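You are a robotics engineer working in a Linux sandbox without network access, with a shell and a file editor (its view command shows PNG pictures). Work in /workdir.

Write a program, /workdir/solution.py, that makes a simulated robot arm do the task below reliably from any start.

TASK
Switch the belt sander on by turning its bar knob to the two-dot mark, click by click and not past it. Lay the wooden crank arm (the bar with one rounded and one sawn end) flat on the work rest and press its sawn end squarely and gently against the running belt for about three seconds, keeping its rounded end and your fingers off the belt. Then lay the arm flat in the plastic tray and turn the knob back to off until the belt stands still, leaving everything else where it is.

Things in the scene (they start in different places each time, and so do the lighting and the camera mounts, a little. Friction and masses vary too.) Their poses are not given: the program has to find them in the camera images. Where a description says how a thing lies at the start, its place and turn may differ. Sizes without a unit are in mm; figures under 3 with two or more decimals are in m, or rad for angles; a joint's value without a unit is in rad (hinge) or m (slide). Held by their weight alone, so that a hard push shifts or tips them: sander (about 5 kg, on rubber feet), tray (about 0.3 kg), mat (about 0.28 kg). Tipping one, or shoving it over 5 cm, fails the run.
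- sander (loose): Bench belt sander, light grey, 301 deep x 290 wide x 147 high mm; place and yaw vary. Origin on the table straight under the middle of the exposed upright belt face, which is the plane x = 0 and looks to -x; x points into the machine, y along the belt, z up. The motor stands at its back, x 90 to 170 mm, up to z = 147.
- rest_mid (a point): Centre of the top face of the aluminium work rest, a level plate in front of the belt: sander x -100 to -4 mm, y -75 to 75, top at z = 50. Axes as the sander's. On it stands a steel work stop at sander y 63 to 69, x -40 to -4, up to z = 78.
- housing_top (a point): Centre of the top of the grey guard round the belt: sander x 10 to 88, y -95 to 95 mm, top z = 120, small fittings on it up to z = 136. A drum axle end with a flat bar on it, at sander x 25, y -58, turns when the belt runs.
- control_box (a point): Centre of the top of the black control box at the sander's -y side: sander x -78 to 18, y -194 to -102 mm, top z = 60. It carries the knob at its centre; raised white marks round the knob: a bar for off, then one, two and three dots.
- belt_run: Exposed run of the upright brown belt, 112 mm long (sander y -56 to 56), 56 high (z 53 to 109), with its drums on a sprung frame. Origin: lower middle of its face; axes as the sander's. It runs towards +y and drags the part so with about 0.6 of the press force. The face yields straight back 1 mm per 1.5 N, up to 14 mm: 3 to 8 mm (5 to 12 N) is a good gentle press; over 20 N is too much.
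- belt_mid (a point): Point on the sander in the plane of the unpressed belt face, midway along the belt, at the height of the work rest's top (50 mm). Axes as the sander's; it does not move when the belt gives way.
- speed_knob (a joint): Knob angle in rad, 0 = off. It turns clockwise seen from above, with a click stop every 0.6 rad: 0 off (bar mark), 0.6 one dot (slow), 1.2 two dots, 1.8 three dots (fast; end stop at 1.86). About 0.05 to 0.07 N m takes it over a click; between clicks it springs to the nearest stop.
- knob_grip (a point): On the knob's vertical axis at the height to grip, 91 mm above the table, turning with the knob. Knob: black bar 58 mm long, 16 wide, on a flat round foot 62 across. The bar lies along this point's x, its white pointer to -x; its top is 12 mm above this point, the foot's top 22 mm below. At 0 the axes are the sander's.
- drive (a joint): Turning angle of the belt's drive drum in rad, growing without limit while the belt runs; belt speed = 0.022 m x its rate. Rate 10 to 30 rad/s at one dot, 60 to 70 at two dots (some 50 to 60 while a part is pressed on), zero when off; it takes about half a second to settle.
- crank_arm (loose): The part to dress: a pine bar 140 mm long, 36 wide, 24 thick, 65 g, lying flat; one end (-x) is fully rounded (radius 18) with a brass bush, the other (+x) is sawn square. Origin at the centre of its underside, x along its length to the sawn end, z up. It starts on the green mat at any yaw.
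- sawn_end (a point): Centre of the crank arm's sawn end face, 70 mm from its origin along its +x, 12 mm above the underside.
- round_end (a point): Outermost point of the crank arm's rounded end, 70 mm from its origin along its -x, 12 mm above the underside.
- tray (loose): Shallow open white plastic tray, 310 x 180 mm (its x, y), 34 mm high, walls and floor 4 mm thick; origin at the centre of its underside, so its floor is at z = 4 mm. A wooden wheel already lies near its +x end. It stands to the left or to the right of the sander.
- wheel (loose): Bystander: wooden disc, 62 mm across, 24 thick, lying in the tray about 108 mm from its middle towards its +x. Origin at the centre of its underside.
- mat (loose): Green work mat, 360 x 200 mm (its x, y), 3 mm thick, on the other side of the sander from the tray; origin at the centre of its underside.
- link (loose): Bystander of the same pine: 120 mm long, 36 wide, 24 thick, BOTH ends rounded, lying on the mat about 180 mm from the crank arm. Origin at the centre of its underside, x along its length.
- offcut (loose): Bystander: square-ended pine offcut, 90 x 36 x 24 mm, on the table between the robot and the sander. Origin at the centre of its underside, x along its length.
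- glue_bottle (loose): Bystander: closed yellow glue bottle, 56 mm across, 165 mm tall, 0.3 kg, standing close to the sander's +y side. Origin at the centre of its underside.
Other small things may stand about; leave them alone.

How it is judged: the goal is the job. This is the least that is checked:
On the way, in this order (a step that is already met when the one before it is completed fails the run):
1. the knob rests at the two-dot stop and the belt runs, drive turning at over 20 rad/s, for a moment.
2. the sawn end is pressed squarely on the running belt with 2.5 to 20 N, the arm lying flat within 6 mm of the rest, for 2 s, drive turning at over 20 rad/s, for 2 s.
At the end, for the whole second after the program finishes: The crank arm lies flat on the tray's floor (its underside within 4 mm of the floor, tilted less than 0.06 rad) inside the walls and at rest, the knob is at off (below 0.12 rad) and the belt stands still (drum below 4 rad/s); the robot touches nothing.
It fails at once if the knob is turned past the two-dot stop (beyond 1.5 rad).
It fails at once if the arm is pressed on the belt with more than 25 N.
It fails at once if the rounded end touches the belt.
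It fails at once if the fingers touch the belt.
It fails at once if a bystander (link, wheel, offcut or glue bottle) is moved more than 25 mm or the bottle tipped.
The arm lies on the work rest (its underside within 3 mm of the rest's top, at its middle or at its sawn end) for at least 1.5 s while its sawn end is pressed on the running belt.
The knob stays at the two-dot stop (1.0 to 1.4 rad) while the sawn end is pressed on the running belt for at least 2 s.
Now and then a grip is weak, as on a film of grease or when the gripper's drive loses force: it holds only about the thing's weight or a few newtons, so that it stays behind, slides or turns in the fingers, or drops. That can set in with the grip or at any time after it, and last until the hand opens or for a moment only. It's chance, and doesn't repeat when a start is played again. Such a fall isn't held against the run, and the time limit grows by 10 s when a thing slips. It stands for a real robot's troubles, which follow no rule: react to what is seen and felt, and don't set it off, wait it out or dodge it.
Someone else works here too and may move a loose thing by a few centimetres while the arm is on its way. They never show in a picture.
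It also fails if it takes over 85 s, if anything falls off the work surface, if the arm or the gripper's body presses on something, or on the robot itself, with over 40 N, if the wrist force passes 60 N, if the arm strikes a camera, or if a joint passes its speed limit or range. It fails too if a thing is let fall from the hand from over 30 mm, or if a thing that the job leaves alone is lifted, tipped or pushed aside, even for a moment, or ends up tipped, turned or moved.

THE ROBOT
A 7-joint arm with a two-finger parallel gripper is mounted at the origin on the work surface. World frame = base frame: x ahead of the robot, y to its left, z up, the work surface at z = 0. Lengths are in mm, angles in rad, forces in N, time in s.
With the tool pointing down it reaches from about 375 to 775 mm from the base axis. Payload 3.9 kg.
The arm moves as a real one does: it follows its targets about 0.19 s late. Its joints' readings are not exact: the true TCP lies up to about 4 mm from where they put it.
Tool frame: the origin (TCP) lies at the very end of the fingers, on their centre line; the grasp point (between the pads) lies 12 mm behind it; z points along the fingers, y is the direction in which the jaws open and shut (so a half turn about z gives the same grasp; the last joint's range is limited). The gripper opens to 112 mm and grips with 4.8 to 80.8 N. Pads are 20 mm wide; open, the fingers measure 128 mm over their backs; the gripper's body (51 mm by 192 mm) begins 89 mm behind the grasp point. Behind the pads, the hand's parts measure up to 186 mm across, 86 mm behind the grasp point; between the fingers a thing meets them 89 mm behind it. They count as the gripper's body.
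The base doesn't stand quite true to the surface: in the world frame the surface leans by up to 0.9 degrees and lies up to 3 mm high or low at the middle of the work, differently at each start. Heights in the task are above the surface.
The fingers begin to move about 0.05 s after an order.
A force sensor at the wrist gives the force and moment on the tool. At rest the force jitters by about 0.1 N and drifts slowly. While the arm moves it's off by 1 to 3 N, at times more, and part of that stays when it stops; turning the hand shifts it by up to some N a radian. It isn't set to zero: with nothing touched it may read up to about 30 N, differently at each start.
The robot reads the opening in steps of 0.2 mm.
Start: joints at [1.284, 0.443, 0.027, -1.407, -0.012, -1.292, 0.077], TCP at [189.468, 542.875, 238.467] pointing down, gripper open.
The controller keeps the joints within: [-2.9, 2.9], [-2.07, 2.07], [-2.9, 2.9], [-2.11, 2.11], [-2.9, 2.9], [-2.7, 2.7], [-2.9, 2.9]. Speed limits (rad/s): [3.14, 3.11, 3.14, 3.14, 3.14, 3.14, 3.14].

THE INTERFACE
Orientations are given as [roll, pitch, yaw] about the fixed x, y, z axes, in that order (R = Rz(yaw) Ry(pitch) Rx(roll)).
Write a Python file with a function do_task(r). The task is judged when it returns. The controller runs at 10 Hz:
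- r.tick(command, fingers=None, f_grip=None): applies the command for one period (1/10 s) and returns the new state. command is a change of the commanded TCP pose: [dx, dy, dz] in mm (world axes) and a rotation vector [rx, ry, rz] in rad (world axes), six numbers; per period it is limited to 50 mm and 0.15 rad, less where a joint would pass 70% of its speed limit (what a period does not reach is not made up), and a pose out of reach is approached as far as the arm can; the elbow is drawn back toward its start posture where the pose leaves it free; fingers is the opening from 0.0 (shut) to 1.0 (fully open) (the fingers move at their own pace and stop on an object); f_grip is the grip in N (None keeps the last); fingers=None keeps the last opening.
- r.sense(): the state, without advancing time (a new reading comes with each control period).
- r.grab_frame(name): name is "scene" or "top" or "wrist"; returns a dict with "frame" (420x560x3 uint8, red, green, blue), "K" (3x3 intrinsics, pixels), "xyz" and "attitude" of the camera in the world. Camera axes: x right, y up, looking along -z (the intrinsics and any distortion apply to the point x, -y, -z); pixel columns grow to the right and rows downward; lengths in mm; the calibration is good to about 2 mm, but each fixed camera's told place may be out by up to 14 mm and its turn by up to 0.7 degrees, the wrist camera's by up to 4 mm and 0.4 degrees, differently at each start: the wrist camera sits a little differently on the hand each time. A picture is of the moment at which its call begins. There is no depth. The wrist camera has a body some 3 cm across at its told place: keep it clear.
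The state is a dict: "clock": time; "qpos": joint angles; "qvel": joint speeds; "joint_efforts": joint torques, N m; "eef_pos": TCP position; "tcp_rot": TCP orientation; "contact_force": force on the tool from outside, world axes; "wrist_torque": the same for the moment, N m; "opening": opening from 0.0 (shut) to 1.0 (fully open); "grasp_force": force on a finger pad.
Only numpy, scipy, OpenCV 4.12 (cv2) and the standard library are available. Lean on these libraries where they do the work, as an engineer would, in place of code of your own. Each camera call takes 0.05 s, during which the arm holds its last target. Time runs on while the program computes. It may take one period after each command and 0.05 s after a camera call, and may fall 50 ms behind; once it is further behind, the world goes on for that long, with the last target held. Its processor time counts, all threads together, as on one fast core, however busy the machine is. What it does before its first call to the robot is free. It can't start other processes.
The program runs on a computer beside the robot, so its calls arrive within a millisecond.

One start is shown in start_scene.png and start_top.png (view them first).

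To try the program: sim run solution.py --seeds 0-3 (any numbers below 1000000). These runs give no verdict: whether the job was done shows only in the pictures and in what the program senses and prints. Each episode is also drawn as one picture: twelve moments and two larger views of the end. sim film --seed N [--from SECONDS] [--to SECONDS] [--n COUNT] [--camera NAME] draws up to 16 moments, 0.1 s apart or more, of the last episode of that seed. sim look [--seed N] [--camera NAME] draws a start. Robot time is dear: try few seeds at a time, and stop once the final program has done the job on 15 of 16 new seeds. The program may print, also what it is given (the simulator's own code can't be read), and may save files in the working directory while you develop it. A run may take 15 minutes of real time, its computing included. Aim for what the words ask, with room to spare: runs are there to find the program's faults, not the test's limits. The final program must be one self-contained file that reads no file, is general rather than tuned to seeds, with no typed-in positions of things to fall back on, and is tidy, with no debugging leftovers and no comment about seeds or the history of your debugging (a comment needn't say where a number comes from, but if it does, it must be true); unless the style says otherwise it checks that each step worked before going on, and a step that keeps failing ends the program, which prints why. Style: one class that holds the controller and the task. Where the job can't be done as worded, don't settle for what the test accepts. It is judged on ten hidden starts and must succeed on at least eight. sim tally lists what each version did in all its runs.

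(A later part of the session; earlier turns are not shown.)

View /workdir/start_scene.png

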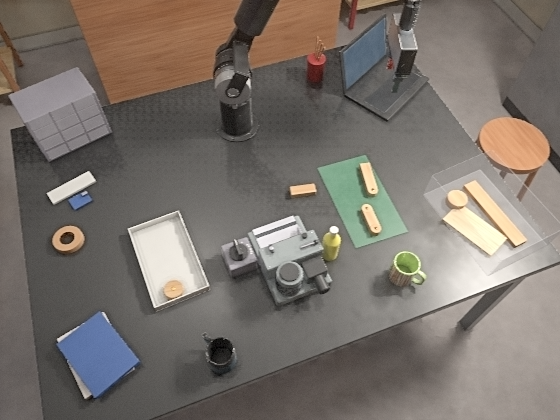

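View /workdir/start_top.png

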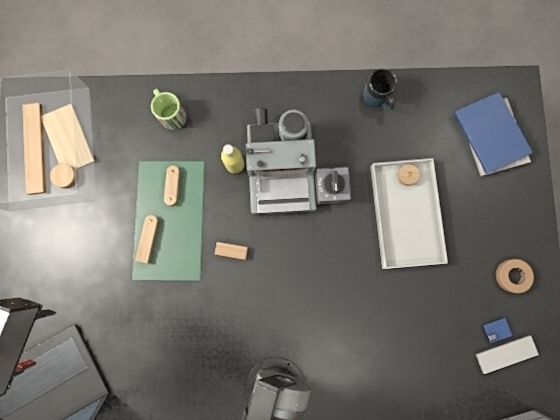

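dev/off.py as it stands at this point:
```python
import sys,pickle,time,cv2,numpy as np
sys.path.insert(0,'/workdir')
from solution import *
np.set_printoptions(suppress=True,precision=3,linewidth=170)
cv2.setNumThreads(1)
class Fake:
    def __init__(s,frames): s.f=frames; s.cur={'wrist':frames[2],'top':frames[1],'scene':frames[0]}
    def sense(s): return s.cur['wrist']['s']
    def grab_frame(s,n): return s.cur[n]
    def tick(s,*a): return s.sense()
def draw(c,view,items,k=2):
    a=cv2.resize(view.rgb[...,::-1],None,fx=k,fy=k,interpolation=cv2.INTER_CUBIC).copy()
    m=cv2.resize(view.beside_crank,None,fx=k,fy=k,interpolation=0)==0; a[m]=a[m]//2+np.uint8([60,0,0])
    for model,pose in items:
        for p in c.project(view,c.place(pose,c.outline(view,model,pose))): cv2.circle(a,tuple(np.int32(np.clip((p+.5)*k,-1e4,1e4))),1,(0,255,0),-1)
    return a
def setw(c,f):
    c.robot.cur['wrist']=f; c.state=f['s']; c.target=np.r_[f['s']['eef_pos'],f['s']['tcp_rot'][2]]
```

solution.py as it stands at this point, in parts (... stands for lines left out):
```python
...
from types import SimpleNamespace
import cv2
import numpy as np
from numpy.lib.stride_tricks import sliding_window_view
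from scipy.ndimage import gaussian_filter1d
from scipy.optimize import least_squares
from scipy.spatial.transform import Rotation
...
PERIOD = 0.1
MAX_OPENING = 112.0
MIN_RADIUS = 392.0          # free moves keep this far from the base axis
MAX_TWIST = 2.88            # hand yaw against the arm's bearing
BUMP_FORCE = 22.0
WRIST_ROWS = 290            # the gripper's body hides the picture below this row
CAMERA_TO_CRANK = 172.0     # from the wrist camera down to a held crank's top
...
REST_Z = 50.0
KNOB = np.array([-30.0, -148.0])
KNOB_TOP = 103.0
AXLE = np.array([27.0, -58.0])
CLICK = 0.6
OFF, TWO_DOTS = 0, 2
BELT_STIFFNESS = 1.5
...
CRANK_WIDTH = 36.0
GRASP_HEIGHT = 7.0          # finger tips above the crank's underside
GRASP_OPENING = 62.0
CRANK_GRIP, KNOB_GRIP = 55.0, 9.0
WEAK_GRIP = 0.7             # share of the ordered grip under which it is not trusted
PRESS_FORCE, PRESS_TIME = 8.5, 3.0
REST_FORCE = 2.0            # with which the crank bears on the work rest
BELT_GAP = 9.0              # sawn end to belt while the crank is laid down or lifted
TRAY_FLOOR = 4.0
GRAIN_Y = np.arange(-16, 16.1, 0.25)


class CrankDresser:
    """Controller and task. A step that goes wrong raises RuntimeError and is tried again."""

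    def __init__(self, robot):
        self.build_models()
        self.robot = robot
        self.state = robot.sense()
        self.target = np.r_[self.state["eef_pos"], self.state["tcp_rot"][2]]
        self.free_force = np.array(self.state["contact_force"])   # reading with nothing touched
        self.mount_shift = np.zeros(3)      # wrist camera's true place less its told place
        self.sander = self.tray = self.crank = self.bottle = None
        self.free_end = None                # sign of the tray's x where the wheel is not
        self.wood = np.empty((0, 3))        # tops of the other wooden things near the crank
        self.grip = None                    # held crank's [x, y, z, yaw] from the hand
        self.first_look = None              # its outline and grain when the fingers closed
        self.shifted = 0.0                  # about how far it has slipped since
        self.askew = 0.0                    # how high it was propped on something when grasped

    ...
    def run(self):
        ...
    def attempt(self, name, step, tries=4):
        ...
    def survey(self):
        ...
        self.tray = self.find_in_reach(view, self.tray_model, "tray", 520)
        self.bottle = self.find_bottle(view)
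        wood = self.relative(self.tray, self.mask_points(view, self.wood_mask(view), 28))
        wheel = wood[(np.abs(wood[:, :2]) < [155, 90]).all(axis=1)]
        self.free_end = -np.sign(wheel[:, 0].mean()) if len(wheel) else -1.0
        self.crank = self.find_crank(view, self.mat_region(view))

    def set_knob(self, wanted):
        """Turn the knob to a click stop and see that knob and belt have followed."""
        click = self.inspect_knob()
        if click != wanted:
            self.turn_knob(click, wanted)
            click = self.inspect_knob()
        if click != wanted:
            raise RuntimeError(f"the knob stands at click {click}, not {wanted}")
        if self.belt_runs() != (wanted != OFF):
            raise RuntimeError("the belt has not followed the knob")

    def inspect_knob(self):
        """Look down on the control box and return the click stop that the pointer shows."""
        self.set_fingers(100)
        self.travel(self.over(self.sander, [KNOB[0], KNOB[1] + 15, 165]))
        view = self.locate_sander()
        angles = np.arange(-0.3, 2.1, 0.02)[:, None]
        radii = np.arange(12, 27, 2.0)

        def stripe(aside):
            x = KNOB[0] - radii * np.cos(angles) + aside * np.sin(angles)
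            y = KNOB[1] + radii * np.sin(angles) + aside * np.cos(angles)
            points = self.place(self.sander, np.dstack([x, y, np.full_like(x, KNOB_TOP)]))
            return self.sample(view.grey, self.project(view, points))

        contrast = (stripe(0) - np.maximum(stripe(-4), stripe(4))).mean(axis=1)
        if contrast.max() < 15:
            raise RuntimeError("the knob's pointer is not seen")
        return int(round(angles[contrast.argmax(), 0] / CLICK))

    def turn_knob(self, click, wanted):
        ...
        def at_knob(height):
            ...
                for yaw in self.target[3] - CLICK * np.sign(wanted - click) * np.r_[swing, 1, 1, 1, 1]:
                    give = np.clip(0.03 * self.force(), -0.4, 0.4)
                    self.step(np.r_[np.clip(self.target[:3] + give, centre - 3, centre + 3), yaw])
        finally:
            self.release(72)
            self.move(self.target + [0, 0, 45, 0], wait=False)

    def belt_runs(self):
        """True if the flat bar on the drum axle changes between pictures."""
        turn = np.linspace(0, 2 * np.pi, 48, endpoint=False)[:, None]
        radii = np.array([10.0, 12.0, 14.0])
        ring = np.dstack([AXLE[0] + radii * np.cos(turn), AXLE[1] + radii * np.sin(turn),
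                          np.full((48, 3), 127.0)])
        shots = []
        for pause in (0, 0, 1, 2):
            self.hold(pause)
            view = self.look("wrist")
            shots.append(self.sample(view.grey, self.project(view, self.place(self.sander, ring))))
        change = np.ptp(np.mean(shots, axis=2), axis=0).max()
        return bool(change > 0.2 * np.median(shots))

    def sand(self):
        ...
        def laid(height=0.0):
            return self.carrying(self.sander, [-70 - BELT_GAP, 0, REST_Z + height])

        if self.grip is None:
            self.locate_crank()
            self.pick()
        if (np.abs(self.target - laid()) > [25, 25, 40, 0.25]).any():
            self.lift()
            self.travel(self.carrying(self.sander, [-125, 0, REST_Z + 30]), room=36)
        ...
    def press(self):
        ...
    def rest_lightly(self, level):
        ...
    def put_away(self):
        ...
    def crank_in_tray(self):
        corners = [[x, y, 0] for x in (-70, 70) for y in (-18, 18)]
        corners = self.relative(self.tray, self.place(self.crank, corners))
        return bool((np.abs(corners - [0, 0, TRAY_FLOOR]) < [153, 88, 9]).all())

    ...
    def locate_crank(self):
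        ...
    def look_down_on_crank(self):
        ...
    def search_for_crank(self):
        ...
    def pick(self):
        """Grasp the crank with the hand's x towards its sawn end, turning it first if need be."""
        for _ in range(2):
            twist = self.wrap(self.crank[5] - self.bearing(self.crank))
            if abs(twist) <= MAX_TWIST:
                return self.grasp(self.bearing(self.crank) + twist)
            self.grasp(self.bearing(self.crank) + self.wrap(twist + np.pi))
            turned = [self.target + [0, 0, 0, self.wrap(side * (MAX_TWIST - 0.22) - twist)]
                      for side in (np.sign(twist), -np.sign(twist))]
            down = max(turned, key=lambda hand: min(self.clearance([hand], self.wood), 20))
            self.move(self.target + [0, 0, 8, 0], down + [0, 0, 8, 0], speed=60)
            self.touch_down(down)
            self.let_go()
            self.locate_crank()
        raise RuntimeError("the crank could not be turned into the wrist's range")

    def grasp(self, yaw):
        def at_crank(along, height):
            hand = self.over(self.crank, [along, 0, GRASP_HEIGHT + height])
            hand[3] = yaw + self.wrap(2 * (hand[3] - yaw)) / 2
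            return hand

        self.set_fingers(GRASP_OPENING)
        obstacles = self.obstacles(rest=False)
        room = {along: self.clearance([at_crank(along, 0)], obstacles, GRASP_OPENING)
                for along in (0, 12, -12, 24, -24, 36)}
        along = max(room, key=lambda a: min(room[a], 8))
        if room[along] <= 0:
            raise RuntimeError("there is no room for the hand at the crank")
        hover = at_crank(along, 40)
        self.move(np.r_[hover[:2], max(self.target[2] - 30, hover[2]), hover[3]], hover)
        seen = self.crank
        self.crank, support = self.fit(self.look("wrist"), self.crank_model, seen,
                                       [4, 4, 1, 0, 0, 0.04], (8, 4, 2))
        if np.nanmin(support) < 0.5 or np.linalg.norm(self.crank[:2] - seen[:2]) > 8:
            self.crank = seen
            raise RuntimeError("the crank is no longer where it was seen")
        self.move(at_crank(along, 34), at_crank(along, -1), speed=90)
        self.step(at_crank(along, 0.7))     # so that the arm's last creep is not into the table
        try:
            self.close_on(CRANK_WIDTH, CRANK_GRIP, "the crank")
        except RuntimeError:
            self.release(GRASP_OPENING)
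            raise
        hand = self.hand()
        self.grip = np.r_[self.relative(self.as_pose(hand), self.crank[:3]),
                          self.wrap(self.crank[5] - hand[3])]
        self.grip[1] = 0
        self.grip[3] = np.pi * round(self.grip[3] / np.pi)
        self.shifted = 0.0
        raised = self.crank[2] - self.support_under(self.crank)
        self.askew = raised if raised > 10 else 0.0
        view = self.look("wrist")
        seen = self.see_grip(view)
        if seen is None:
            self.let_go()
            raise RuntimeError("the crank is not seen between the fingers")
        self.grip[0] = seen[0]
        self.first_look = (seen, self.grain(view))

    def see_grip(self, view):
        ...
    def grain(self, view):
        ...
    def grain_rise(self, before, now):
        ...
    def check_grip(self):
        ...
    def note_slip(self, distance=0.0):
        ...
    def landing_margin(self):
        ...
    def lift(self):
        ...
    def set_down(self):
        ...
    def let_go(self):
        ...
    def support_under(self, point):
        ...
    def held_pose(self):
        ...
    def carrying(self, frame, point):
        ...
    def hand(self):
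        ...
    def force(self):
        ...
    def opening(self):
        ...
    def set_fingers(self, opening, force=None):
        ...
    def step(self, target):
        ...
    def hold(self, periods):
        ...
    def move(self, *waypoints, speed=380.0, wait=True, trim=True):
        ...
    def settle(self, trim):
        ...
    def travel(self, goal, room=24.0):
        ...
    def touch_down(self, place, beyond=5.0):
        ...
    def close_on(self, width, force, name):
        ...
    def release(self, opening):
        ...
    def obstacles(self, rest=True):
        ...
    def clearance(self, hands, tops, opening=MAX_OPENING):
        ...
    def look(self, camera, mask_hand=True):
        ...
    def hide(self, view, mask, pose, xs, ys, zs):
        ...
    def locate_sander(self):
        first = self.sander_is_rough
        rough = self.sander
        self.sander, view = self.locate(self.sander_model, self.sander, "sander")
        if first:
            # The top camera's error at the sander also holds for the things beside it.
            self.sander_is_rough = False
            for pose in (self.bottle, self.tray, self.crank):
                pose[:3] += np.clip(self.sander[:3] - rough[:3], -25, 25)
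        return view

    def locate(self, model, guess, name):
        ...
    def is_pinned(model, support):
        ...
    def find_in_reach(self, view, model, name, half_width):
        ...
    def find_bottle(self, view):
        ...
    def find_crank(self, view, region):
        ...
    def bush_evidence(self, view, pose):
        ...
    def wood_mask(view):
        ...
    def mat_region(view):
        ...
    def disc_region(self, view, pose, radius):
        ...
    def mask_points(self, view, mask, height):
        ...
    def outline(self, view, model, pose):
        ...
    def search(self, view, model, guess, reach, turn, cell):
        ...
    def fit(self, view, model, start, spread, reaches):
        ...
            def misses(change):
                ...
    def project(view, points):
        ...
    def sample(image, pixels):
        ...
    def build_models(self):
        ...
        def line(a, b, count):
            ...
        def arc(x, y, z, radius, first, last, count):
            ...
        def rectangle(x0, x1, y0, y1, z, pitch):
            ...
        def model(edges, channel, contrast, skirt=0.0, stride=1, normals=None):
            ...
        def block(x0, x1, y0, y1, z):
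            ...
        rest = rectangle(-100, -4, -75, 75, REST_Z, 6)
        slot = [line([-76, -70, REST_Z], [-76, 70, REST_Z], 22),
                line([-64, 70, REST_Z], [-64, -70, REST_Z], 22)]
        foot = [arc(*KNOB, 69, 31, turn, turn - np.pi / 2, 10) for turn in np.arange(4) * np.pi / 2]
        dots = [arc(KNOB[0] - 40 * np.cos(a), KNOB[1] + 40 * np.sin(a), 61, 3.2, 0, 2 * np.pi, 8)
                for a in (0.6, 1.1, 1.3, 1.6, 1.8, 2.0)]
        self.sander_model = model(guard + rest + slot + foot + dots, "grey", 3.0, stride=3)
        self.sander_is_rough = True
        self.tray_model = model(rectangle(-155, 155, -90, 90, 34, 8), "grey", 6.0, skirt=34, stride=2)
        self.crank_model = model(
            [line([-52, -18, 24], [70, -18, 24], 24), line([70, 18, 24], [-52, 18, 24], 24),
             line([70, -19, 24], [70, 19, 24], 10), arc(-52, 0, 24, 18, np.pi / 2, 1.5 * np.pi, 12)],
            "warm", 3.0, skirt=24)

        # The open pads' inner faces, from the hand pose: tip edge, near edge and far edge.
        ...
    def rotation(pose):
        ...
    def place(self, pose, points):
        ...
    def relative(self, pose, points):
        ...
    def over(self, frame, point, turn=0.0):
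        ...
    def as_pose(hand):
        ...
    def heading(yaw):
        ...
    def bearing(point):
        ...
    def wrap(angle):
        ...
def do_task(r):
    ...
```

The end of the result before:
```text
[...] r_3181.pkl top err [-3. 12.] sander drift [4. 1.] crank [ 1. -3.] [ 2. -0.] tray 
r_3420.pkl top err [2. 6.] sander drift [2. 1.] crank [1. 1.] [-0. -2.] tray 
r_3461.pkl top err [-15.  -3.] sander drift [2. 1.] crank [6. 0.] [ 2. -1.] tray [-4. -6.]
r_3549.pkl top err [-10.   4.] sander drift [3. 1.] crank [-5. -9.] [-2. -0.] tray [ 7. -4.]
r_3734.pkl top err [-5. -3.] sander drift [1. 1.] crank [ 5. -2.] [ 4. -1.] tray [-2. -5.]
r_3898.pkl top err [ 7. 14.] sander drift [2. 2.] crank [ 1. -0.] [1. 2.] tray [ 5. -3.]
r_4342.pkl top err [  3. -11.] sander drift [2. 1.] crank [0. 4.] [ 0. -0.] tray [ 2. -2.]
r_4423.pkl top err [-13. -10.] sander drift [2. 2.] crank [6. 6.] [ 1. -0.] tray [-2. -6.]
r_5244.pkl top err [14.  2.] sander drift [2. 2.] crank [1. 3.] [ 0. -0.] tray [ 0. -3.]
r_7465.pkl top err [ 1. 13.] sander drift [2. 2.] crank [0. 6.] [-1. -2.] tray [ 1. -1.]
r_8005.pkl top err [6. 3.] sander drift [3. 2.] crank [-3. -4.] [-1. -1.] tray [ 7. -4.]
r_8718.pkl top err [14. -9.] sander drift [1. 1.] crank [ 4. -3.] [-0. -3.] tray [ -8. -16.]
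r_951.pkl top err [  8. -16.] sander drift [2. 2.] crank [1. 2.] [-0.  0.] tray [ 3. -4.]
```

```bash
cd /workdir/dev; cat > t6.py <<'E'
from off import *
import glob
for p in sorted(glob.glob('r_*.pkl')):
    fr,log=pickle.load(open(p,'rb')); c=CrankDresser(Fake(fr)); out=[]
    for i,f in enumerate(fr):
        if f.get('fits') and f['fits'][-1][0]=='sander_model' and f['name']=='wrist' and f['grip'] is None and f['s']['opening']>.85:
            c.sander=f['fits'][-1][1]; setw(c,f); c.mount_shift=f['mount']; v=c.look('wrist')
            an=np.arange(-.3,2.1,.02)[:,None]; r=np.arange(12,27,2.)
            def st(a):
                x=KNOB[0]-r*np.cos(an)+a*np.sin(an); y=KNOB[1]+r*np.sin(an)+a*np.cos(an)
                return c.sample(v.grey,c.project(v,c.place(c.sander,np.dstack([x,y,0*x+103]))))
            k=(st(0)-np.maximum(st(-4),st(4))).mean(1); a=an[k.argmax(),0]
            out.append('| %.2f c%.0f/%.0f'%(a,k.max(),k[np.abs(an[:,0]-a)>.3].max()))
            if i+4<len(fr) and not any(g.get('fits') for g in fr[i+1:i+5]):
                t=np.linspace(0,2*np.pi,48,endpoint=False)[:,None]; r=np.array([10.,12,14]); ring=np.dstack([AXLE[0]+r*np.cos(t),AXLE[1]+r*np.sin(t),np.full((48,3),127.)]); sh=[]
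                for g in fr[i+1:i+5]:
                    setw(c,g); v=c.look('wrist'); sh.append(c.sample(v.grey,c.project(v,c.place(c.sander,ring))))
                m=np.mean(sh,2); ph=np.angle((m*np.exp(2j*t[:,0])).sum(1))/2
                out.append('chg %.2f'%(np.ptp(m,axis=0).max()/np.median(sh)))
                if a>1: out.append('rate %.1f'%((np.pi+((ph[1]-ph[0]+np.pi/2)%np.pi-np.pi/2))/.05))
    print(p,*out)
E
python3 t6.py
```

```text
r_1448.pkl | -0.04 c153/6 | 1.16 c152/32 chg 0.58 rate 58.8 | 1.16 c152/32 | -0.04 c157/11 chg 0.16
r_1463.pkl | -0.04 c164/5 | 1.16 c164/29 chg 0.63 rate 55.1 | 1.16 c164/23 | -0.04 c160/5 chg 0.07
r_173.pkl | -0.04 c146/22 | 1.16 c153/22 chg 0.78 rate 57.7 | 1.16 c152/22 | -0.02 c149/8 chg 0.09
r_1809.pkl | -0.04 c137/1 | 1.16 c154/28 chg 0.55 rate 56.2 | 1.14 c154/28 | -0.04 c151/2 chg 0.05
r_1885.pkl | -0.04 c157/7 | 1.16 c160/32 chg 0.76 rate 50.4 | 1.16 c158/34 | -0.04 c158/8 chg 0.10
r_2314.pkl | -0.04 c155/-1 | 1.16 c155/29 chg 0.80 rate 50.4 | 1.18 c158/30 | -0.06 c156/-1 chg 0.07
r_266.pkl | -0.06 c149/10 | 1.16 c169/35 chg 0.71 rate 54.5
r_2844.pkl | -0.04 c157/4 | 1.16 c154/34 chg 0.71 rate 59.1 | 1.16 c154/35 | -0.02 c157/-1 chg 0.04
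r_2897.pkl | 0.00 c157/5 | 1.14 c162/28 chg 0.64 rate 60.4 | 1.16 c165/26 | 0.00 c155/0 chg 0.09
r_2901.pkl | -0.04 c146/4 | 1.14 c156/33 chg 0.63 rate 60.5 | 1.14 c155/13 | -0.04 c154/1 chg 0.08
r_3181.pkl | -0.04 c157/11 | 1.16 c151/30 chg 0.56 rate 56.3 | 1.16 c149/31 | -0.04 c155/11 chg 0.05
r_3420.pkl | -0.02 c148/-0 | 1.18 c144/26 chg 0.74 rate 57.5
r_3461.pkl | -0.02 c146/11 | 1.14 c138/22 chg 0.45 rate 59.1 | 1.14 c139/22 | -0.02 c148/8 chg 0.04
r_3549.pkl | -0.06 c156/4 | 1.16 c150/31 chg 0.68 rate 54.2 | 1.16 c152/34 | -0.06 c159/7 chg 0.10
r_3734.pkl | -0.04 c152/11 | 1.14 c154/26 chg 0.67 rate 61.9 | 1.14 c154/27 | -0.02 c143/6 chg 0.05
r_3898.pkl | -0.02 c151/2 | 1.14 c154/27 chg 0.62 rate 61.4 | 1.16 c156/27 | -0.02 c159/5 chg 0.07
r_4342.pkl | -0.04 c158/7 | 1.14 c157/30 chg 0.48 rate 54.0 | 1.14 c156/33 | -0.04 c152/6 chg 0.04
r_4423.pkl | -0.02 c147/10 | 1.18 c147/21 chg 0.81 rate 54.6 | 1.18 c148/-2 | 0.00 c148/7 chg 0.06
r_5244.pkl | 0.00 c150/5 | 1.14 c155/33 chg 0.60 rate 38.0 | 1.14 c156/31 | -0.02 c149/4 chg 0.05
r_7465.pkl | -0.02 c140/12 | 1.14 c150/35 chg 0.51 rate 57.7 | 1.12 c144/33 | -0.04 c146/0 chg 0.04
r_8005.pkl | -0.04 c151/4 | 1.16 c151/25 chg 0.46 rate 61.3 | 1.16 c151/25 | -0.04 c156/3 chg 0.08
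r_8718.pkl | -0.06 c151/-1 | 1.16 c151/29 chg 0.68 rate 61.2 | 1.16 c150/28 | -0.04 c149/-1 chg 0.06
r_951.pkl | -0.02 c149/0 | 1.18 c153/24 chg 0.44 rate 61.7 | 1.18 c154/25 | 1.18 c151/23 | 0.00 c150/0 chg 0.05
```

```bash
cd /workdir; python3 - <<'E'
s=open('solution.py').read()
def rep(a,b):
    global s
    assert s.count(a)==1,(s.count(a),a)
    s=s.replace(a,b)
def between(a,b,new):
    global s
    i=s.index(a); j=s.index(b,i); s=s[:i]+new+s[j:]
between("    def set_knob","    def inspect_knob",'''    def set_knob(self, wanted):
        """Turn the knob to a click stop and see that knob and belt have followed."""
        click = self.inspect_knob()
        before = self.axle_ring()
        if click != wanted:
            self.turn_knob(click, wanted)
            click = self.inspect_knob()
        if click != wanted:
            raise RuntimeError(f"the knob stands at click {click}, not {wanted}")
        if wanted == OFF:
            if self.drum_turns([], (0, 0, 1, 2)):
                raise RuntimeError("the belt is still running")
        # The drum can turn in step with the pictures, so it is watched for longer.
        elif not self.drum_turns([before], (0, 0, 1, 2, 4, 7)):
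            raise RuntimeError("the belt has not started")

''')
between("    def belt_runs","    def sand(",'''    def axle_ring(self):
        """Brightness round the drum's axle end, where its flat bar sweeps."""
        turn = np.linspace(0, 2 * np.pi, 48, endpoint=False)[:, None]
        radii = np.array([10.0, 12.0, 14.0])
        ring = np.dstack([AXLE[0] + radii * np.cos(turn), AXLE[1] + radii * np.sin(turn),
                          np.full((48, 3), 127.0)])
        view = self.look("wrist")
        return self.sample(view.grey, self.project(view, self.place(self.sander, ring))).mean(axis=1)

    def drum_turns(self, rings, pauses):
        """Add a ring after each pause, until they differ."""
        for pause in pauses:
            self.hold(pause)
            rings.append(self.axle_ring())
            if np.ptp(rings, axis=0).max() > 0.3 * np.median(rings):
                return True
        return False

''')
rep("[-70 - BELT_GAP, 0, REST_Z + height]","[-70 - BELT_GAP, PRESS_Y, REST_Z + height]")
rep("[-125, 0, REST_Z + 30]","[-125, PRESS_Y, REST_Z + 30]")
rep("TRAY_FLOOR = 4.0\n","PRESS_Y = -5.0              # off the belt's middle, to give the glue bottle more room\nTRAY_FLOOR = 4.0\n")
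rep("[153, 88, 9]","[153, 88, 6]")
rep("if np.nanmin(support) < 0.5 or","if not np.nanmin(support) > 0.5 or")
rep("self.clearance([hand], self.wood), 20)","self.clearance([hand], self.obstacles()), 20)")
rep("        self.sander_is_rough = True\n","")
rep("        self.free_end = None ","        self.sander_is_rough = True         # seen only by the top camera so far\n        self.free_end = None ")
rep('''        first = self.sander_is_rough
''','')
rep("        if first:\n","        if self.sander_is_rough:\n")
open('solution.py','w').write(s)
E
sed -i 's/belt_runs/drum_turns/' dev/tail.py; cat solution.py; awk 'length>105' solution.py
```

```text
"""Dress the sawn end of a crank arm on a belt sander, then put it in the tray.

Things are found by fitting edge models of them to the camera images: roughly
with the top camera, then closely with the wrist camera just before each contact.
Units are mm, rad, N and s. A pose is [x, y, z, roll, pitch, yaw]; a hand pose is
[x, y, z, yaw], with the tool pointing down.
"""
from types import SimpleNamespace

import cv2
import numpy as np
from numpy.lib.stride_tricks import sliding_window_view
from scipy.ndimage import gaussian_filter1d
from scipy.optimize import least_squares
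from scipy.spatial.transform import Rotation

# Robot
PERIOD = 0.1
MAX_OPENING = 112.0
MIN_RADIUS = 392.0          # free moves keep this far from the base axis
MAX_TWIST = 2.88            # hand yaw against the arm's bearing
BUMP_FORCE = 22.0
WRIST_ROWS = 290            # the gripper's body hides the picture below this row
CAMERA_TO_CRANK = 172.0     # from the wrist camera down to a held crank's top

# Sander, in its own frame
REST_Z = 50.0
KNOB = np.array([-30.0, -148.0])
KNOB_TOP = 103.0
AXLE = np.array([27.0, -58.0])
CLICK = 0.6
OFF, TWO_DOTS = 0, 2
BELT_STIFFNESS = 1.5

# Job
CRANK_WIDTH = 36.0
GRASP_HEIGHT = 7.0          # finger tips above the crank's underside
GRASP_OPENING = 62.0
CRANK_GRIP, KNOB_GRIP = 55.0, 9.0
WEAK_GRIP = 0.7             # share of the ordered grip under which it is not trusted
PRESS_FORCE, PRESS_TIME = 8.5, 3.0
REST_FORCE = 2.0            # with which the crank bears on the work rest
BELT_GAP = 9.0              # sawn end to belt while the crank is laid down or lifted
PRESS_Y = -5.0              # off the belt's middle, to give the glue bottle more room
TRAY_FLOOR = 4.0
GRAIN_Y = np.arange(-16, 16.1, 0.25)


class CrankDresser:
    """Controller and task. A step that goes wrong raises RuntimeError and is tried again."""

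    def __init__(self, robot):
        self.build_models()
        self.robot = robot
        self.state = robot.sense()
        self.target = np.r_[self.state["eef_pos"], self.state["tcp_rot"][2]]
        self.free_force = np.array(self.state["contact_force"])   # reading with nothing touched
        self.mount_shift = np.zeros(3)      # wrist camera's true place less its told place
        self.sander = self.tray = self.crank = self.bottle = None
        self.sander_is_rough = True         # seen only by the top camera so far
        self.free_end = None                # sign of the tray's x where the wheel is not
        self.wood = np.empty((0, 3))        # tops of the other wooden things near the crank
        self.grip = None                    # held crank's [x, y, z, yaw] from the hand
        self.first_look = None              # its outline and grain when the fingers closed
        self.shifted = 0.0                  # about how far it has slipped since
        self.askew = 0.0                    # how high it was propped on something when grasped

    # ------------------------------------------------------------------ task

    def run(self):
        if not self.attempt("survey", self.survey):
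            return
        done = (self.attempt("switch on", lambda: self.set_knob(TWO_DOTS))
                and self.attempt("sand", self.sand, tries=8)
                and self.attempt("put away", self.put_away, tries=5))
        if not done and self.grip is not None:
            self.attempt("set down", self.set_down, tries=2)
        off = self.grip is None and self.attempt("switch off", lambda: self.set_knob(OFF))
        print("Job done." if done and off else "Job NOT done.")

    def attempt(self, name, step, tries=4):
        for _ in range(tries):
            try:
                step()
                print(f"{self.state['clock']:5.1f} s  {name}: done")
                return True
            except RuntimeError as trouble:
                print(f"{self.state['clock']:5.1f} s  {name}: {trouble}")
                self.hold(1)
        print(f"Giving up: '{name}' failed {tries} times.")
        return False

    def survey(self):
        """Calibrate the wrist camera on the finger pads and find everything roughly."""
        view = self.look("wrist", mask_hand=False)
        tcp = np.r_[self.state["eef_pos"], 0, 0, self.hand()[3]]
        pads, support = self.fit(view, self.pad_model, tcp, [4, 4, 3, 0, 0, 0.005], (9, 5, 3))
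        if support.mean() < 0.5:
            raise RuntimeError("the finger pads are not seen")
        self.mount_shift += (tcp[:3] - pads[:3]) @ view.R

        view = self.look("top")
        self.sander = self.find_in_reach(view, self.sander_model, "sander", 300)
        self.tray = self.find_in_reach(view, self.tray_model, "tray", 520)
        self.bottle = self.find_bottle(view)
        wood = self.relative(self.tray, self.mask_points(view, self.wood_mask(view), 28))
        wheel = wood[(np.abs(wood[:, :2]) < [155, 90]).all(axis=1)]
        self.free_end = -np.sign(wheel[:, 0].mean()) if len(wheel) else -1.0
        self.crank = self.find_crank(view, self.mat_region(view))

    def set_knob(self, wanted):
        """Turn the knob to a click stop and see that knob and belt have followed."""
        click = self.inspect_knob()
        before = self.axle_ring()
        if click != wanted:
            self.turn_knob(click, wanted)
            click = self.inspect_knob()
        if click != wanted:
            raise RuntimeError(f"the knob stands at click {click}, not {wanted}")
        if wanted == OFF:
            if self.drum_turns([], (0, 0, 1, 2)):
                raise RuntimeError("the belt is still running")
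        # The drum can turn in step with the pictures, so it is watched for longer.
        elif not self.drum_turns([before], (0, 0, 1, 2, 4, 7)):
            raise RuntimeError("the belt has not started")

    def inspect_knob(self):
        """Look down on the control box and return the click stop that the pointer shows."""
        self.set_fingers(100)
        self.travel(self.over(self.sander, [KNOB[0], KNOB[1] + 15, 165]))
        view = self.locate_sander()
        angles = np.arange(-0.3, 2.1, 0.02)[:, None]
        radii = np.arange(12, 27, 2.0)

        def stripe(aside):
            x = KNOB[0] - radii * np.cos(angles) + aside * np.sin(angles)
            y = KNOB[1] + radii * np.sin(angles) + aside * np.cos(angles)
            points = self.place(self.sander, np.dstack([x, y, np.full_like(x, KNOB_TOP)]))
            return self.sample(view.grey, self.project(view, points))

        contrast = (stripe(0) - np.maximum(stripe(-4), stripe(4))).mean(axis=1)
        if contrast.max() < 15:
            raise RuntimeError("the knob's pointer is not seen")
        return int(round(angles[contrast.argmax(), 0] / CLICK))

    def turn_knob(self, click, wanted):
        """Grip the bar and turn it one click at a time, yielding to any sideways or upward pull."""
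        def at_knob(height):
            return self.over(self.sander, [*KNOB, height], -CLICK * click)

        self.set_fingers(72)
        self.move(at_knob(KNOB_TOP + 18))
        seen, support = self.fit(self.look("wrist"), self.sander_model, self.sander,
                                 [2, 2, 0, 0, 0, 0], (5, 3, 2))
        if not np.nanmean(support) > 0.45:
            raise RuntimeError("the knob is no longer where it was seen")
        self.sander = seen
        self.move(at_knob(KNOB_TOP + 14), at_knob(81), speed=120)
        try:
            self.close_on(16, KNOB_GRIP, "the knob's bar")
            self.step(np.r_[self.target[:2], min(self.target[2], self.hand()[2]), self.target[3]])
            centre = self.target[:3]
            for _ in range(abs(wanted - click)):
                swing = 0.5 - 0.5 * np.cos(np.linspace(0, np.pi, 10)[1:])
                for yaw in self.target[3] - CLICK * np.sign(wanted - click) * np.r_[swing, 1, 1, 1, 1]:
                    give = np.clip(0.03 * self.force(), -0.4, 0.4)
                    self.step(np.r_[np.clip(self.target[:3] + give, centre - 3, centre + 3), yaw])
        finally:
            self.release(72)
            self.move(self.target + [0, 0, 45, 0], wait=False)

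    def axle_ring(self):
        """Brightness round the drum's axle end, where its flat bar sweeps."""
        turn = np.linspace(0, 2 * np.pi, 48, endpoint=False)[:, None]
        radii = np.array([10.0, 12.0, 14.0])
        ring = np.dstack([AXLE[0] + radii * np.cos(turn), AXLE[1] + radii * np.sin(turn),
                          np.full((48, 3), 127.0)])
        view = self.look("wrist")
        return self.sample(view.grey, self.project(view, self.place(self.sander, ring))).mean(axis=1)

    def drum_turns(self, rings, pauses):
        """Add a ring after each pause, until they differ."""
        for pause in pauses:
            self.hold(pause)
            rings.append(self.axle_ring())
            if np.ptp(rings, axis=0).max() > 0.3 * np.median(rings):
                return True
        return False

    def sand(self):
        """Lay the crank on the work rest and press its sawn end on the belt."""
        def laid(height=0.0):
            return self.carrying(self.sander, [-70 - BELT_GAP, PRESS_Y, REST_Z + height])

        if self.grip is None:
            self.locate_crank()
            self.pick()
        if (np.abs(self.target - laid()) > [25, 25, 40, 0.25]).any():
            self.lift()
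            self.travel(self.carrying(self.sander, [-125, PRESS_Y, REST_Z + 30]), room=36)
        self.locate_sander()
        self.check_grip()
        hover = laid(self.landing_margin())
        self.move(np.r_[hover[:2], max(hover[2], self.target[2] - 15), hover[3]], hover, speed=150)
        self.locate_sander()
        self.check_grip()
        self.touch_down(laid())
        self.check_grip()
        if self.shifted or self.askew:
            self.let_go()
            raise RuntimeError("the crank was not held true, so it was laid down for a new grip")
        self.press()

    def press(self):
        """Feed the crank along the rest, hold the press force, and draw it back."""
        into, along, _ = self.rotation(self.sander * [1, 1, 1, 0, 0, 1]).T
        laid = self.target.copy()
        level = self.hand()[2]
        pressed, drag = [], []
        try:
            for _ in range(80):
                force = self.force()
                push = -force @ into
                depth = self.relative(self.sander, self.place(self.held_pose(), [70, 0, 12]))[0]
                if push > 17 or np.linalg.norm(force) > 28:
                    raise RuntimeError(f"the force rose to {np.linalg.norm(force):.0f} N")
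                if (self.shifted or depth > min(push / BELT_STIFFNESS + 6, 11)
                        or abs(self.opening() - CRANK_WIDTH) > 3):
                    self.note_slip()
                    raise RuntimeError("the crank gives way in the fingers")
                if push > 0.5 * PRESS_FORCE and depth > 0:
                    pressed.append(push)
                    drag.append(force @ along)
                else:
                    pressed, drag = [], []
                if len(pressed) * PERIOD >= PRESS_TIME:
                    break
                feed = np.clip(0.15 * (PRESS_FORCE - push), -1, 0.9) if depth > -1 else 0.9
                self.step(self.target + np.r_[feed * into[:2], self.rest_lightly(level), 0])
            else:
                raise RuntimeError("the press force did not hold steady")
        finally:
            if self.grip is not None:
                self.step(self.target + [0, 0, 1.5, 0])
                self.move(np.r_[laid[:2] - 2 * into[:2], level + 8, laid[3]], speed=40, trim=False)
        print(f"Pressed with {np.mean(pressed):.1f} N; the belt dragged with {np.mean(drag):.1f} N.")
        if np.mean(drag) < 0.15 * np.mean(pressed):
            raise RuntimeError("no drag was felt from the belt")

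    def rest_lightly(self, level):
        """Change of height that keeps the crank bearing lightly on a surface met at this level."""
        excess = self.force()[2] - REST_FORCE
        lifted_off = excess < 0 and self.hand()[2] > level + 0.6
        return -0.15 if lifted_off else np.clip(0.05 * excess, -0.1, 0.8)

    def put_away(self):
        """Lay the crank in the free half of the tray and see that it lies there."""
        if self.grip is None:
            self.locate_crank()
            if self.crank_in_tray():
                return
            self.pick()
        self.lift()
        self.travel(self.carrying(self.tray, [0, 0, 110]))
        self.tray, _ = self.locate(self.tray_model, self.tray, "tray")
        self.check_grip()
        spot = self.carrying(self.tray, [44 * self.free_end, 0, TRAY_FLOOR])
        margin = self.landing_margin()
        self.move(spot + [0, 0, 55 + margin, 0], spot + [0, 0, margin, 0], speed=180)
        self.touch_down(spot)
        self.let_go()
        self.locate_crank()
        if not self.crank_in_tray():
            raise RuntimeError("the crank does not lie inside the tray")

    def crank_in_tray(self):
        corners = [[x, y, 0] for x in (-70, 70) for y in (-18, 18)]
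        corners = self.relative(self.tray, self.place(self.crank, corners))
        return bool((np.abs(corners - [0, 0, TRAY_FLOOR]) < [153, 88, 6]).all())

    # ---------------------------------------------------------- crank handling

    def locate_crank(self):
        """Look down on the crank, searching farther afield if it is not where it was last."""
        self.set_fingers(MAX_OPENING)
        view = self.look_down_on_crank()
        try:
            self.crank = self.find_crank(view, self.disc_region(view, self.crank, 150))
        except RuntimeError:
            self.search_for_crank()
            view = self.look_down_on_crank()
            self.crank = self.find_crank(view, self.disc_region(view, self.crank, 150))
        mask = self.wood_mask(view)
        local = np.abs(self.relative(self.crank, self.mask_points(view, mask, self.crank[2] + 24))[:, :2])
        others = (local > [84, 30]).any(axis=1) & (local < 200).all(axis=1)
        self.wood = self.mask_points(view, mask, self.sander[2] + 27)[others][::12]

    def look_down_on_crank(self):
        hand = self.over(self.crank, [0, 0, 125])
        twist = self.wrap(hand[3] - self.bearing(hand))
        aligned = abs(self.bearing(hand) + twist - self.target[3]) < 0.5
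        reverse = abs(twist) > MAX_TWIST - (0 if aligned else 0.03)
        hand[3] = self.bearing(hand) + self.wrap(twist + np.pi * reverse)
        hand[:2] -= 12 * self.heading(hand[3])
        self.travel(hand)
        return self.look("wrist")

    def search_for_crank(self):
        last = self.crank
        for swing in (0.0, 0.7):
            if swing:
                bearing = self.bearing(last)
                bearing -= swing * np.sign(bearing)
                self.travel(np.r_[520 * self.heading(bearing), 220, bearing])
            else:
                self.move(np.r_[self.target[:2], self.target[2] + 110, self.target[3]])
            for camera in ("wrist", "top", "scene"):
< truncated lines 318-723 >
...h), 0.42, 5.0)
        pose, support = self.fit(view, model, start, [10, 10, 10, 0, 0, 0.1], (3, 2))
        if np.nan_to_num(support).mean() < 0.4:
            raise RuntimeError(f"the {name} is not seen")
        return np.r_[view.place + (pose[:3] - view.place) * view.place[2] / (view.place[2] - pose[2]),
                     pose[3:]]

    def find_bottle(self, view):
        yellow = cv2.inRange(cv2.cvtColor(view.rgb, cv2.COLOR_RGB2HSV), (18, 70, 70), (36, 255, 255))
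        points = self.mask_points(view, yellow, 75)
        points = points[np.linalg.norm(points - self.place(self.sander, [0, 150, 75]), axis=1) < 115]
        if len(points) < 40:
            raise RuntimeError("the glue bottle is not seen")
        return np.r_[np.median(points[:, :2], axis=0), 0, 0, 0, 0]

    def find_crank(self, view, region):
        """The wooden thing in an image region whose outline fits the crank's, sawn end included."""
        mask = self.wood_mask(view) & region
        count, labels = cv2.connectedComponents(mask)
        best, best_score = None, 0.0
        for label in np.flatnonzero(np.bincount(labels.ravel(), minlength=count) > 80)[1:]:
            blob = labels == label
            height = self.support_under(self.mask_points(view, blob, 40).mean(axis=0))
            points = self.mask_points(view, blob, height + 16)[:, :2].astype(np.float32)
            centre, size, angle = cv2.minAreaRect(points)
            if max(size) < 100:
                continue
            yaw = np.radians(angle) + (np.pi / 2 if size[1] > size[0] else 0)
            single = max(size) < 160 and min(size) < 58
            for flip in (0, np.pi):
                start = np.r_[centre, height, 0, 0, yaw + flip]
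                start = self.search(view, self.crank_model, start, *(
                    ((12, 12), 0.06) if single else ((80, 80), np.pi / 2)), 2.0 if single else 4.0)
                pose, support = self.fit(view, self.crank_model, start, [8, 8, 2, 0, 0, 0.1], (4, 2))
                support = np.nan_to_num(support)
                bush = self.bush_evidence(view, pose)
                score = support.mean() + 3 * bush
                # Other wood may lie behind the rounded end, so the bush can vouch for that edge.
                if support[:3].min() > 0.4 and (support[3] > 0.4 or bush > 0.2) and score > best_score:
                    best, best_score = pose, score
        if best is None:
            raise RuntimeError("the crank is not seen")
        return best

    def bush_evidence(self, view, pose):
        """How much more of a dark spot the top shows at the crank's bush than at its sawn end."""
        x, y = np.meshgrid(np.arange(-66, 67, 1.5), np.arange(-6, 7, 1.5))
        top = self.sample(view.grey, self.project(view, self.place(pose, np.dstack([x, y, 0 * x + 24]))))
        spots = cv2.morphologyEx(cv2.blur(top, (3, 3)), cv2.MORPH_BLACKHAT, np.ones((1, 13)))
        return (spots[np.abs(x + 52) < 7].max() - spots[np.abs(x - 52) < 7].max()) / np.median(top)

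    @staticmethod
    def wood_mask(view):
        mask = cv2.inRange(cv2.cvtColor(view.rgb, cv2.COLOR_RGB2HSV), (8, 40, 90), (22, 175, 255))
        return cv2.morphologyEx(mask & view.free, cv2.MORPH_OPEN, np.ones((3, 3), np.uint8))

    @staticmethod
    def mat_region(view):
        green = cv2.inRange(cv2.cvtColor(view.rgb, cv2.COLOR_RGB2HSV), (50, 24, 60), (88, 255, 255))
        outlines, _ = cv2.findContours(green, cv2.RETR_EXTERNAL, cv2.CHAIN_APPROX_SIMPLE)
        if not outlines:
            raise RuntimeError("the mat is not seen")
        hull = cv2.convexHull(max(outlines, key=cv2.contourArea))
        return cv2.dilate(cv2.fillConvexPoly(np.zeros_like(green), hull, 1), np.ones((31, 31)))

    def disc_region(self, view, pose, radius):
        turn = np.linspace(0, 2 * np.pi, 16)
        rim = pose[:3] + radius * np.column_stack([np.cos(turn), np.sin(turn), 0 * turn])
        return cv2.fillConvexPoly(np.zeros_like(view.free), np.int32(self.project(view, rim)), 1)

    def mask_points(self, view, mask, height):
        """Where the pixels of a mask lie, if they are at the given height."""
        rows, columns = np.nonzero(mask)
        rays = np.column_stack([columns, rows, np.ones_like(rows)]) @ np.linalg.inv(view.K).T @ view.R.T
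        return view.place + rays * ((height - view.place[2]) / rays[:, 2:])

    def outline(self, view, model, pose):
        """A model's edge points as seen from the camera: a side that faces it shows its foot."""
        facing = ((self.relative(pose, view.place) - model.points) * model.normals).sum(axis=1) > 0
        return model.points - np.outer(facing, [0, 0, model.skirt])

    def search(self, view, model, guess, reach, turn, cell):
        """Slide and turn a model over top-down views of its edges' planes; return the best pose."""
        extent = np.ceil(np.hypot(*model.points[:, :2].T).max() / cell) + 1
        span = np.ceil(np.divide(reach, cell))
        half = (span + extent).astype(int)
        heights = np.unique(np.r_[model.points[:, 2], model.points[:, 2] - model.skirt])
        free = view.free if model is self.crank_model else view.beside_crank
        layers = []
        for height in heights:
            plane = np.array([[cell, 0, guess[0] - cell * half[0]], [0, cell, guess[1] - cell * half[1]],
                              [0, 0, guess[2] + height]]) - np.outer(view.place, [0, 0, 1])
            image, seen = (cv2.warpPerspective(source, view.K @ view.R.T @ plane, tuple(2 * half + 1),
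                                               flags=cv2.INTER_LINEAR | cv2.WARP_INVERSE_MAP)
                           for source in (getattr(view, model.channel), free))
            image = cv2.GaussianBlur(image, (5, 5), 0.8)
            fall = -np.array([cv2.Sobel(image, -1, 1, 0), cv2.Sobel(image, -1, 0, 1)])
            layers.append(fall * seen / (np.hypot(*fall) + 50))
        windows = sliding_window_view(np.array(layers), tuple((2 * span[::-1] + 1).astype(int)), axis=(2, 3))
        steps = int(np.ceil(turn * extent / 1.6))
        best, best_score = None, -np.inf
        for yaw in guess[5] + np.linspace(-turn, turn, 2 * steps + 1):
            pose = np.r_[guess[:3], 0, 0, yaw]
            points = self.outline(view, model, pose)[::model.stride]
            axes = self.rotation(pose)[:2, :2]
            column, row = np.round(points[:, :2] @ axes.T / cell + extent).astype(int).T
            normals = np.float32(model.normals[::model.stride, :2] @ axes.T)
            score = np.tensordot(normals, windows[np.searchsorted(heights, points[:, 2]), :, row, column])
            if score.max() > best_score:
                row, column = np.unravel_index(score.argmax(), score.shape)
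                pose[:2] += cell * (np.array([column, row]) - span)
                best, best_score = pose, score.max()
        return best

    def fit(self, view, model, start, spread, reaches):
        """Pull a model's edges on to the image's edges.

        spread is how far each pose value may plausibly be off (0 fixes it) and reaches how many
        pixels to look on each pass. Returns the pose and, for each edge, the share of its visible
        points that were found (nan for a hidden edge).
        """
        image = getattr(view, model.channel)
        free = view.free if model is self.crank_model else view.beside_crank
        basis = np.diag(spread)[np.flatnonzero(spread)]
        change = np.zeros(len(basis))
        for reach in reaches:
            pose = start + change @ basis
            points = self.outline(view, model, pose)
            pixels, ahead, outside = (self.project(view, self.place(pose, points + nudge))
                                      for nudge in (0, model.tangents, model.normals))
            across = (ahead - pixels)[:, ::-1] * [1, -1]
            across *= (np.sign((across * (outside - pixels)).sum(axis=1))
                       / np.linalg.norm(across, axis=1))[:, None]
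            offsets = np.arange(-reach - 1, reach + 1.1, 0.5)
            profile = self.sample(image, pixels[:, None] + offsets[:, None] * across[:, None])
            fall = profile[:, :-2] - profile[:, 2:]
            peak = 1 + (fall[:, 1:-1] * np.exp(-0.5 * (offsets[2:-2] / reach) ** 2)).argmax(axis=1)
            left, top, right = (fall[np.arange(len(peak)), peak + i] for i in (-1, 0, 1))
            offset = offsets[peak + 1] + np.clip(
                0.25 * (right - left) / np.maximum(2 * top - left - right, 1e-3), -0.25, 0.25)
            visible = self.sample(free, pixels[:, None])[:, 0] > 0
            found = visible & (top > model.contrast)
            edges = pixels + offset[:, None] * across

            def misses(change):
                now = self.project(view, self.place(start + change @ basis, points))
                return ((now - edges) * across).sum(axis=1) * found

            weight = np.ones(len(points))
            for scale in (0.5 * reach, 0.25 * reach, 0.2 * reach):
                change = least_squares(lambda c: np.r_[weight * misses(c), c], change, method="lm",
                                       ftol=1e-2).x
                weight = 1 / (1 + (misses(change) / scale) ** 2)
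        good = np.bincount(model.edge, found & (np.abs(misses(change)) < 1.0))
        shown = np.bincount(model.edge, visible)
        return start + change @ basis, np.where(shown >= 4, good / np.maximum(shown, 1), np.nan)

    @staticmethod
    def project(view, points):
        rays = (points - view.place) @ view.R @ view.K.T
        return rays[..., :2] / rays[..., 2:]

    @staticmethod
    def sample(image, pixels):
        return cv2.remap(image, np.float32(pixels), None, cv2.INTER_LINEAR)

    # ---------------------------------------------------------------- models

    def build_models(self):
        """Edge models, each edge drawn with its brighter side on the left, and obstacle tops."""
        def line(a, b, count):
            a, b = np.array(a, float), np.array(b, float)
            share = (np.arange(count)[:, None] + 1) / (count + 1)
            return a + share * (b - a), np.tile((b - a) / np.linalg.norm(b - a), (count, 1))

        def arc(x, y, z, radius, first, last, count):
            turn = first + (np.arange(count) + 0.5) / count * (last - first)
            cos, sin, zero = np.cos(turn), np.sin(turn), 0 * turn
            return (np.column_stack([x + radius * cos, y + radius * sin, z + zero]),
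                    np.sign(last - first) * np.column_stack([-sin, cos, zero]))

        def rectangle(x0, x1, y0, y1, z, pitch):
            corners = np.array([[x0, y0, z], [x1, y0, z], [x1, y1, z], [x0, y1, z]])
            return [line(a, b, int(np.linalg.norm(b - a) / pitch))
                    for a, b in zip(corners, np.roll(corners, -1, axis=0))]

        def model(edges, channel, contrast, skirt=0.0, stride=1, normals=None):
            points, tangents = (np.vstack(part) for part in zip(*edges))
            spans = np.array([np.abs(t).mean(axis=0) for _, t in edges])
            return SimpleNamespace(
                points=points, tangents=tangents, channel=channel, contrast=contrast, skirt=skirt,
                normals=np.cross(tangents, [0, 0, 1]) if normals is None else normals, stride=stride,
                edge=np.repeat(np.arange(len(edges)), [len(p) for p, _ in edges]),
                fixes_x=spans[:, 1] > 0.5, fixes_y=spans[:, 0] > 0.5)

        def block(x0, x1, y0, y1, z):
            xs, ys = (np.linspace(a, b, int((b - a) / 22) + 2) for a, b in ((x0, x1), (y0, y1)))
            return [[x, y, z] for x in xs for y in ys]

        guard = rectangle(10, 88, -95, 95, 120, 6)
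        rest = rectangle(-100, -4, -75, 75, REST_Z, 6)
        slot = [line([-76, -70, REST_Z], [-76, 70, REST_Z], 22),
                line([-64, 70, REST_Z], [-64, -70, REST_Z], 22)]
        foot = [arc(*KNOB, 69, 31, turn, turn - np.pi / 2, 10) for turn in np.arange(4) * np.pi / 2]
        dots = [arc(KNOB[0] - 40 * np.cos(a), KNOB[1] + 40 * np.sin(a), 61, 3.2, 0, 2 * np.pi, 8)
                for a in (0.6, 1.1, 1.3, 1.6, 1.8, 2.0)]
        self.sander_model = model(guard + rest + slot + foot + dots, "grey", 3.0, stride=3)
        self.tray_model = model(rectangle(-155, 155, -90, 90, 34, 8), "grey", 6.0, skirt=34, stride=2)
        self.crank_model = model(
            [line([-52, -18, 24], [70, -18, 24], 24), line([70, 18, 24], [-52, 18, 24], 24),
             line([70, -19, 24], [70, 19, 24], 10), arc(-52, 0, 24, 18, np.pi / 2, 1.5 * np.pi, 12)],
            "warm", 3.0, skirt=24)

        # The open pads' inner faces, from the hand pose: tip edge, near edge and far edge.
        pad_edges, pad_normals = [], []
        for y in (-MAX_OPENING / 2, MAX_OPENING / 2):
            back = y + 2.0 * np.sign(y)
            pad_edges += [line([-7, y, 3], [7, y, 3], 10), line([10, back, 8], [10, back, 48], 14),
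                          line([-10, y, 7], [-10, y, 31], 10)]
            pad_normals += [[0, 0, -1]] * 10 + [[1, 0, 0]] * 14 + [[-1, 0, 0]] * 10
        self.pad_model = model(pad_edges, "red", 3.0, normals=np.array(pad_normals, float))

        self.sander_columns = np.array(
            block(-100, -4, -90, 90, REST_Z) + block(-40, -4, 63, 69, 78) + block(0, 10, -70, 70, 109)
            + block(10, 88, -95, 95, 136) + block(90, 190, -95, 95, 147)
            + block(-78, 18, -194, -102, 60) + block(-55, -5, -173, -123, KNOB_TOP), float)
        self.tray_columns = np.vstack([points for points, _ in rectangle(-153, 153, -88, 88, 34, 12)])
        self.bottle_columns = np.vstack([arc(0, 0, 130, 28, 0, 2 * np.pi, 12)[0],
                                         arc(0, 0, 165, 16, 0, 2 * np.pi, 8)[0]])

    # -------------------------------------------------------------- geometry

    @staticmethod
    def rotation(pose):
        return Rotation.from_euler("xyz", pose[3:]).as_matrix()

    def place(self, pose, points):
        return np.asarray(points, float) @ self.rotation(pose).T + pose[:3]

    def relative(self, pose, points):
        return (points - pose[:3]) @ self.rotation(pose)

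    def over(self, frame, point, turn=0.0):
        """Hand pose at a point of a frame, turned from the frame's x."""
        return np.r_[self.place(frame, point), frame[5] + turn]

    @staticmethod
    def as_pose(hand):
        return np.r_[hand[:3], 0, 0, hand[3]]

    @staticmethod
    def heading(yaw):
        return np.array([np.cos(yaw), np.sin(yaw)])

    @staticmethod
    def bearing(point):
        return np.arctan2(point[1], point[0])

    @staticmethod
    def wrap(angle):
        return (angle + np.pi) % (2 * np.pi) - np.pi


def do_task(r):
    CrankDresser(r).run()
        local = np.abs(self.relative(self.crank, self.mask_points(view, mask, self.crank[2] + 24))[:, :2])
        windows = sliding_window_view(np.array(layers), tuple((2 * span[::-1] + 1).astype(int)), axis=(2, 3))
            score = np.tensordot(normals, windows[np.searchsorted(heights, points[:, 2]), :, row, column])
```

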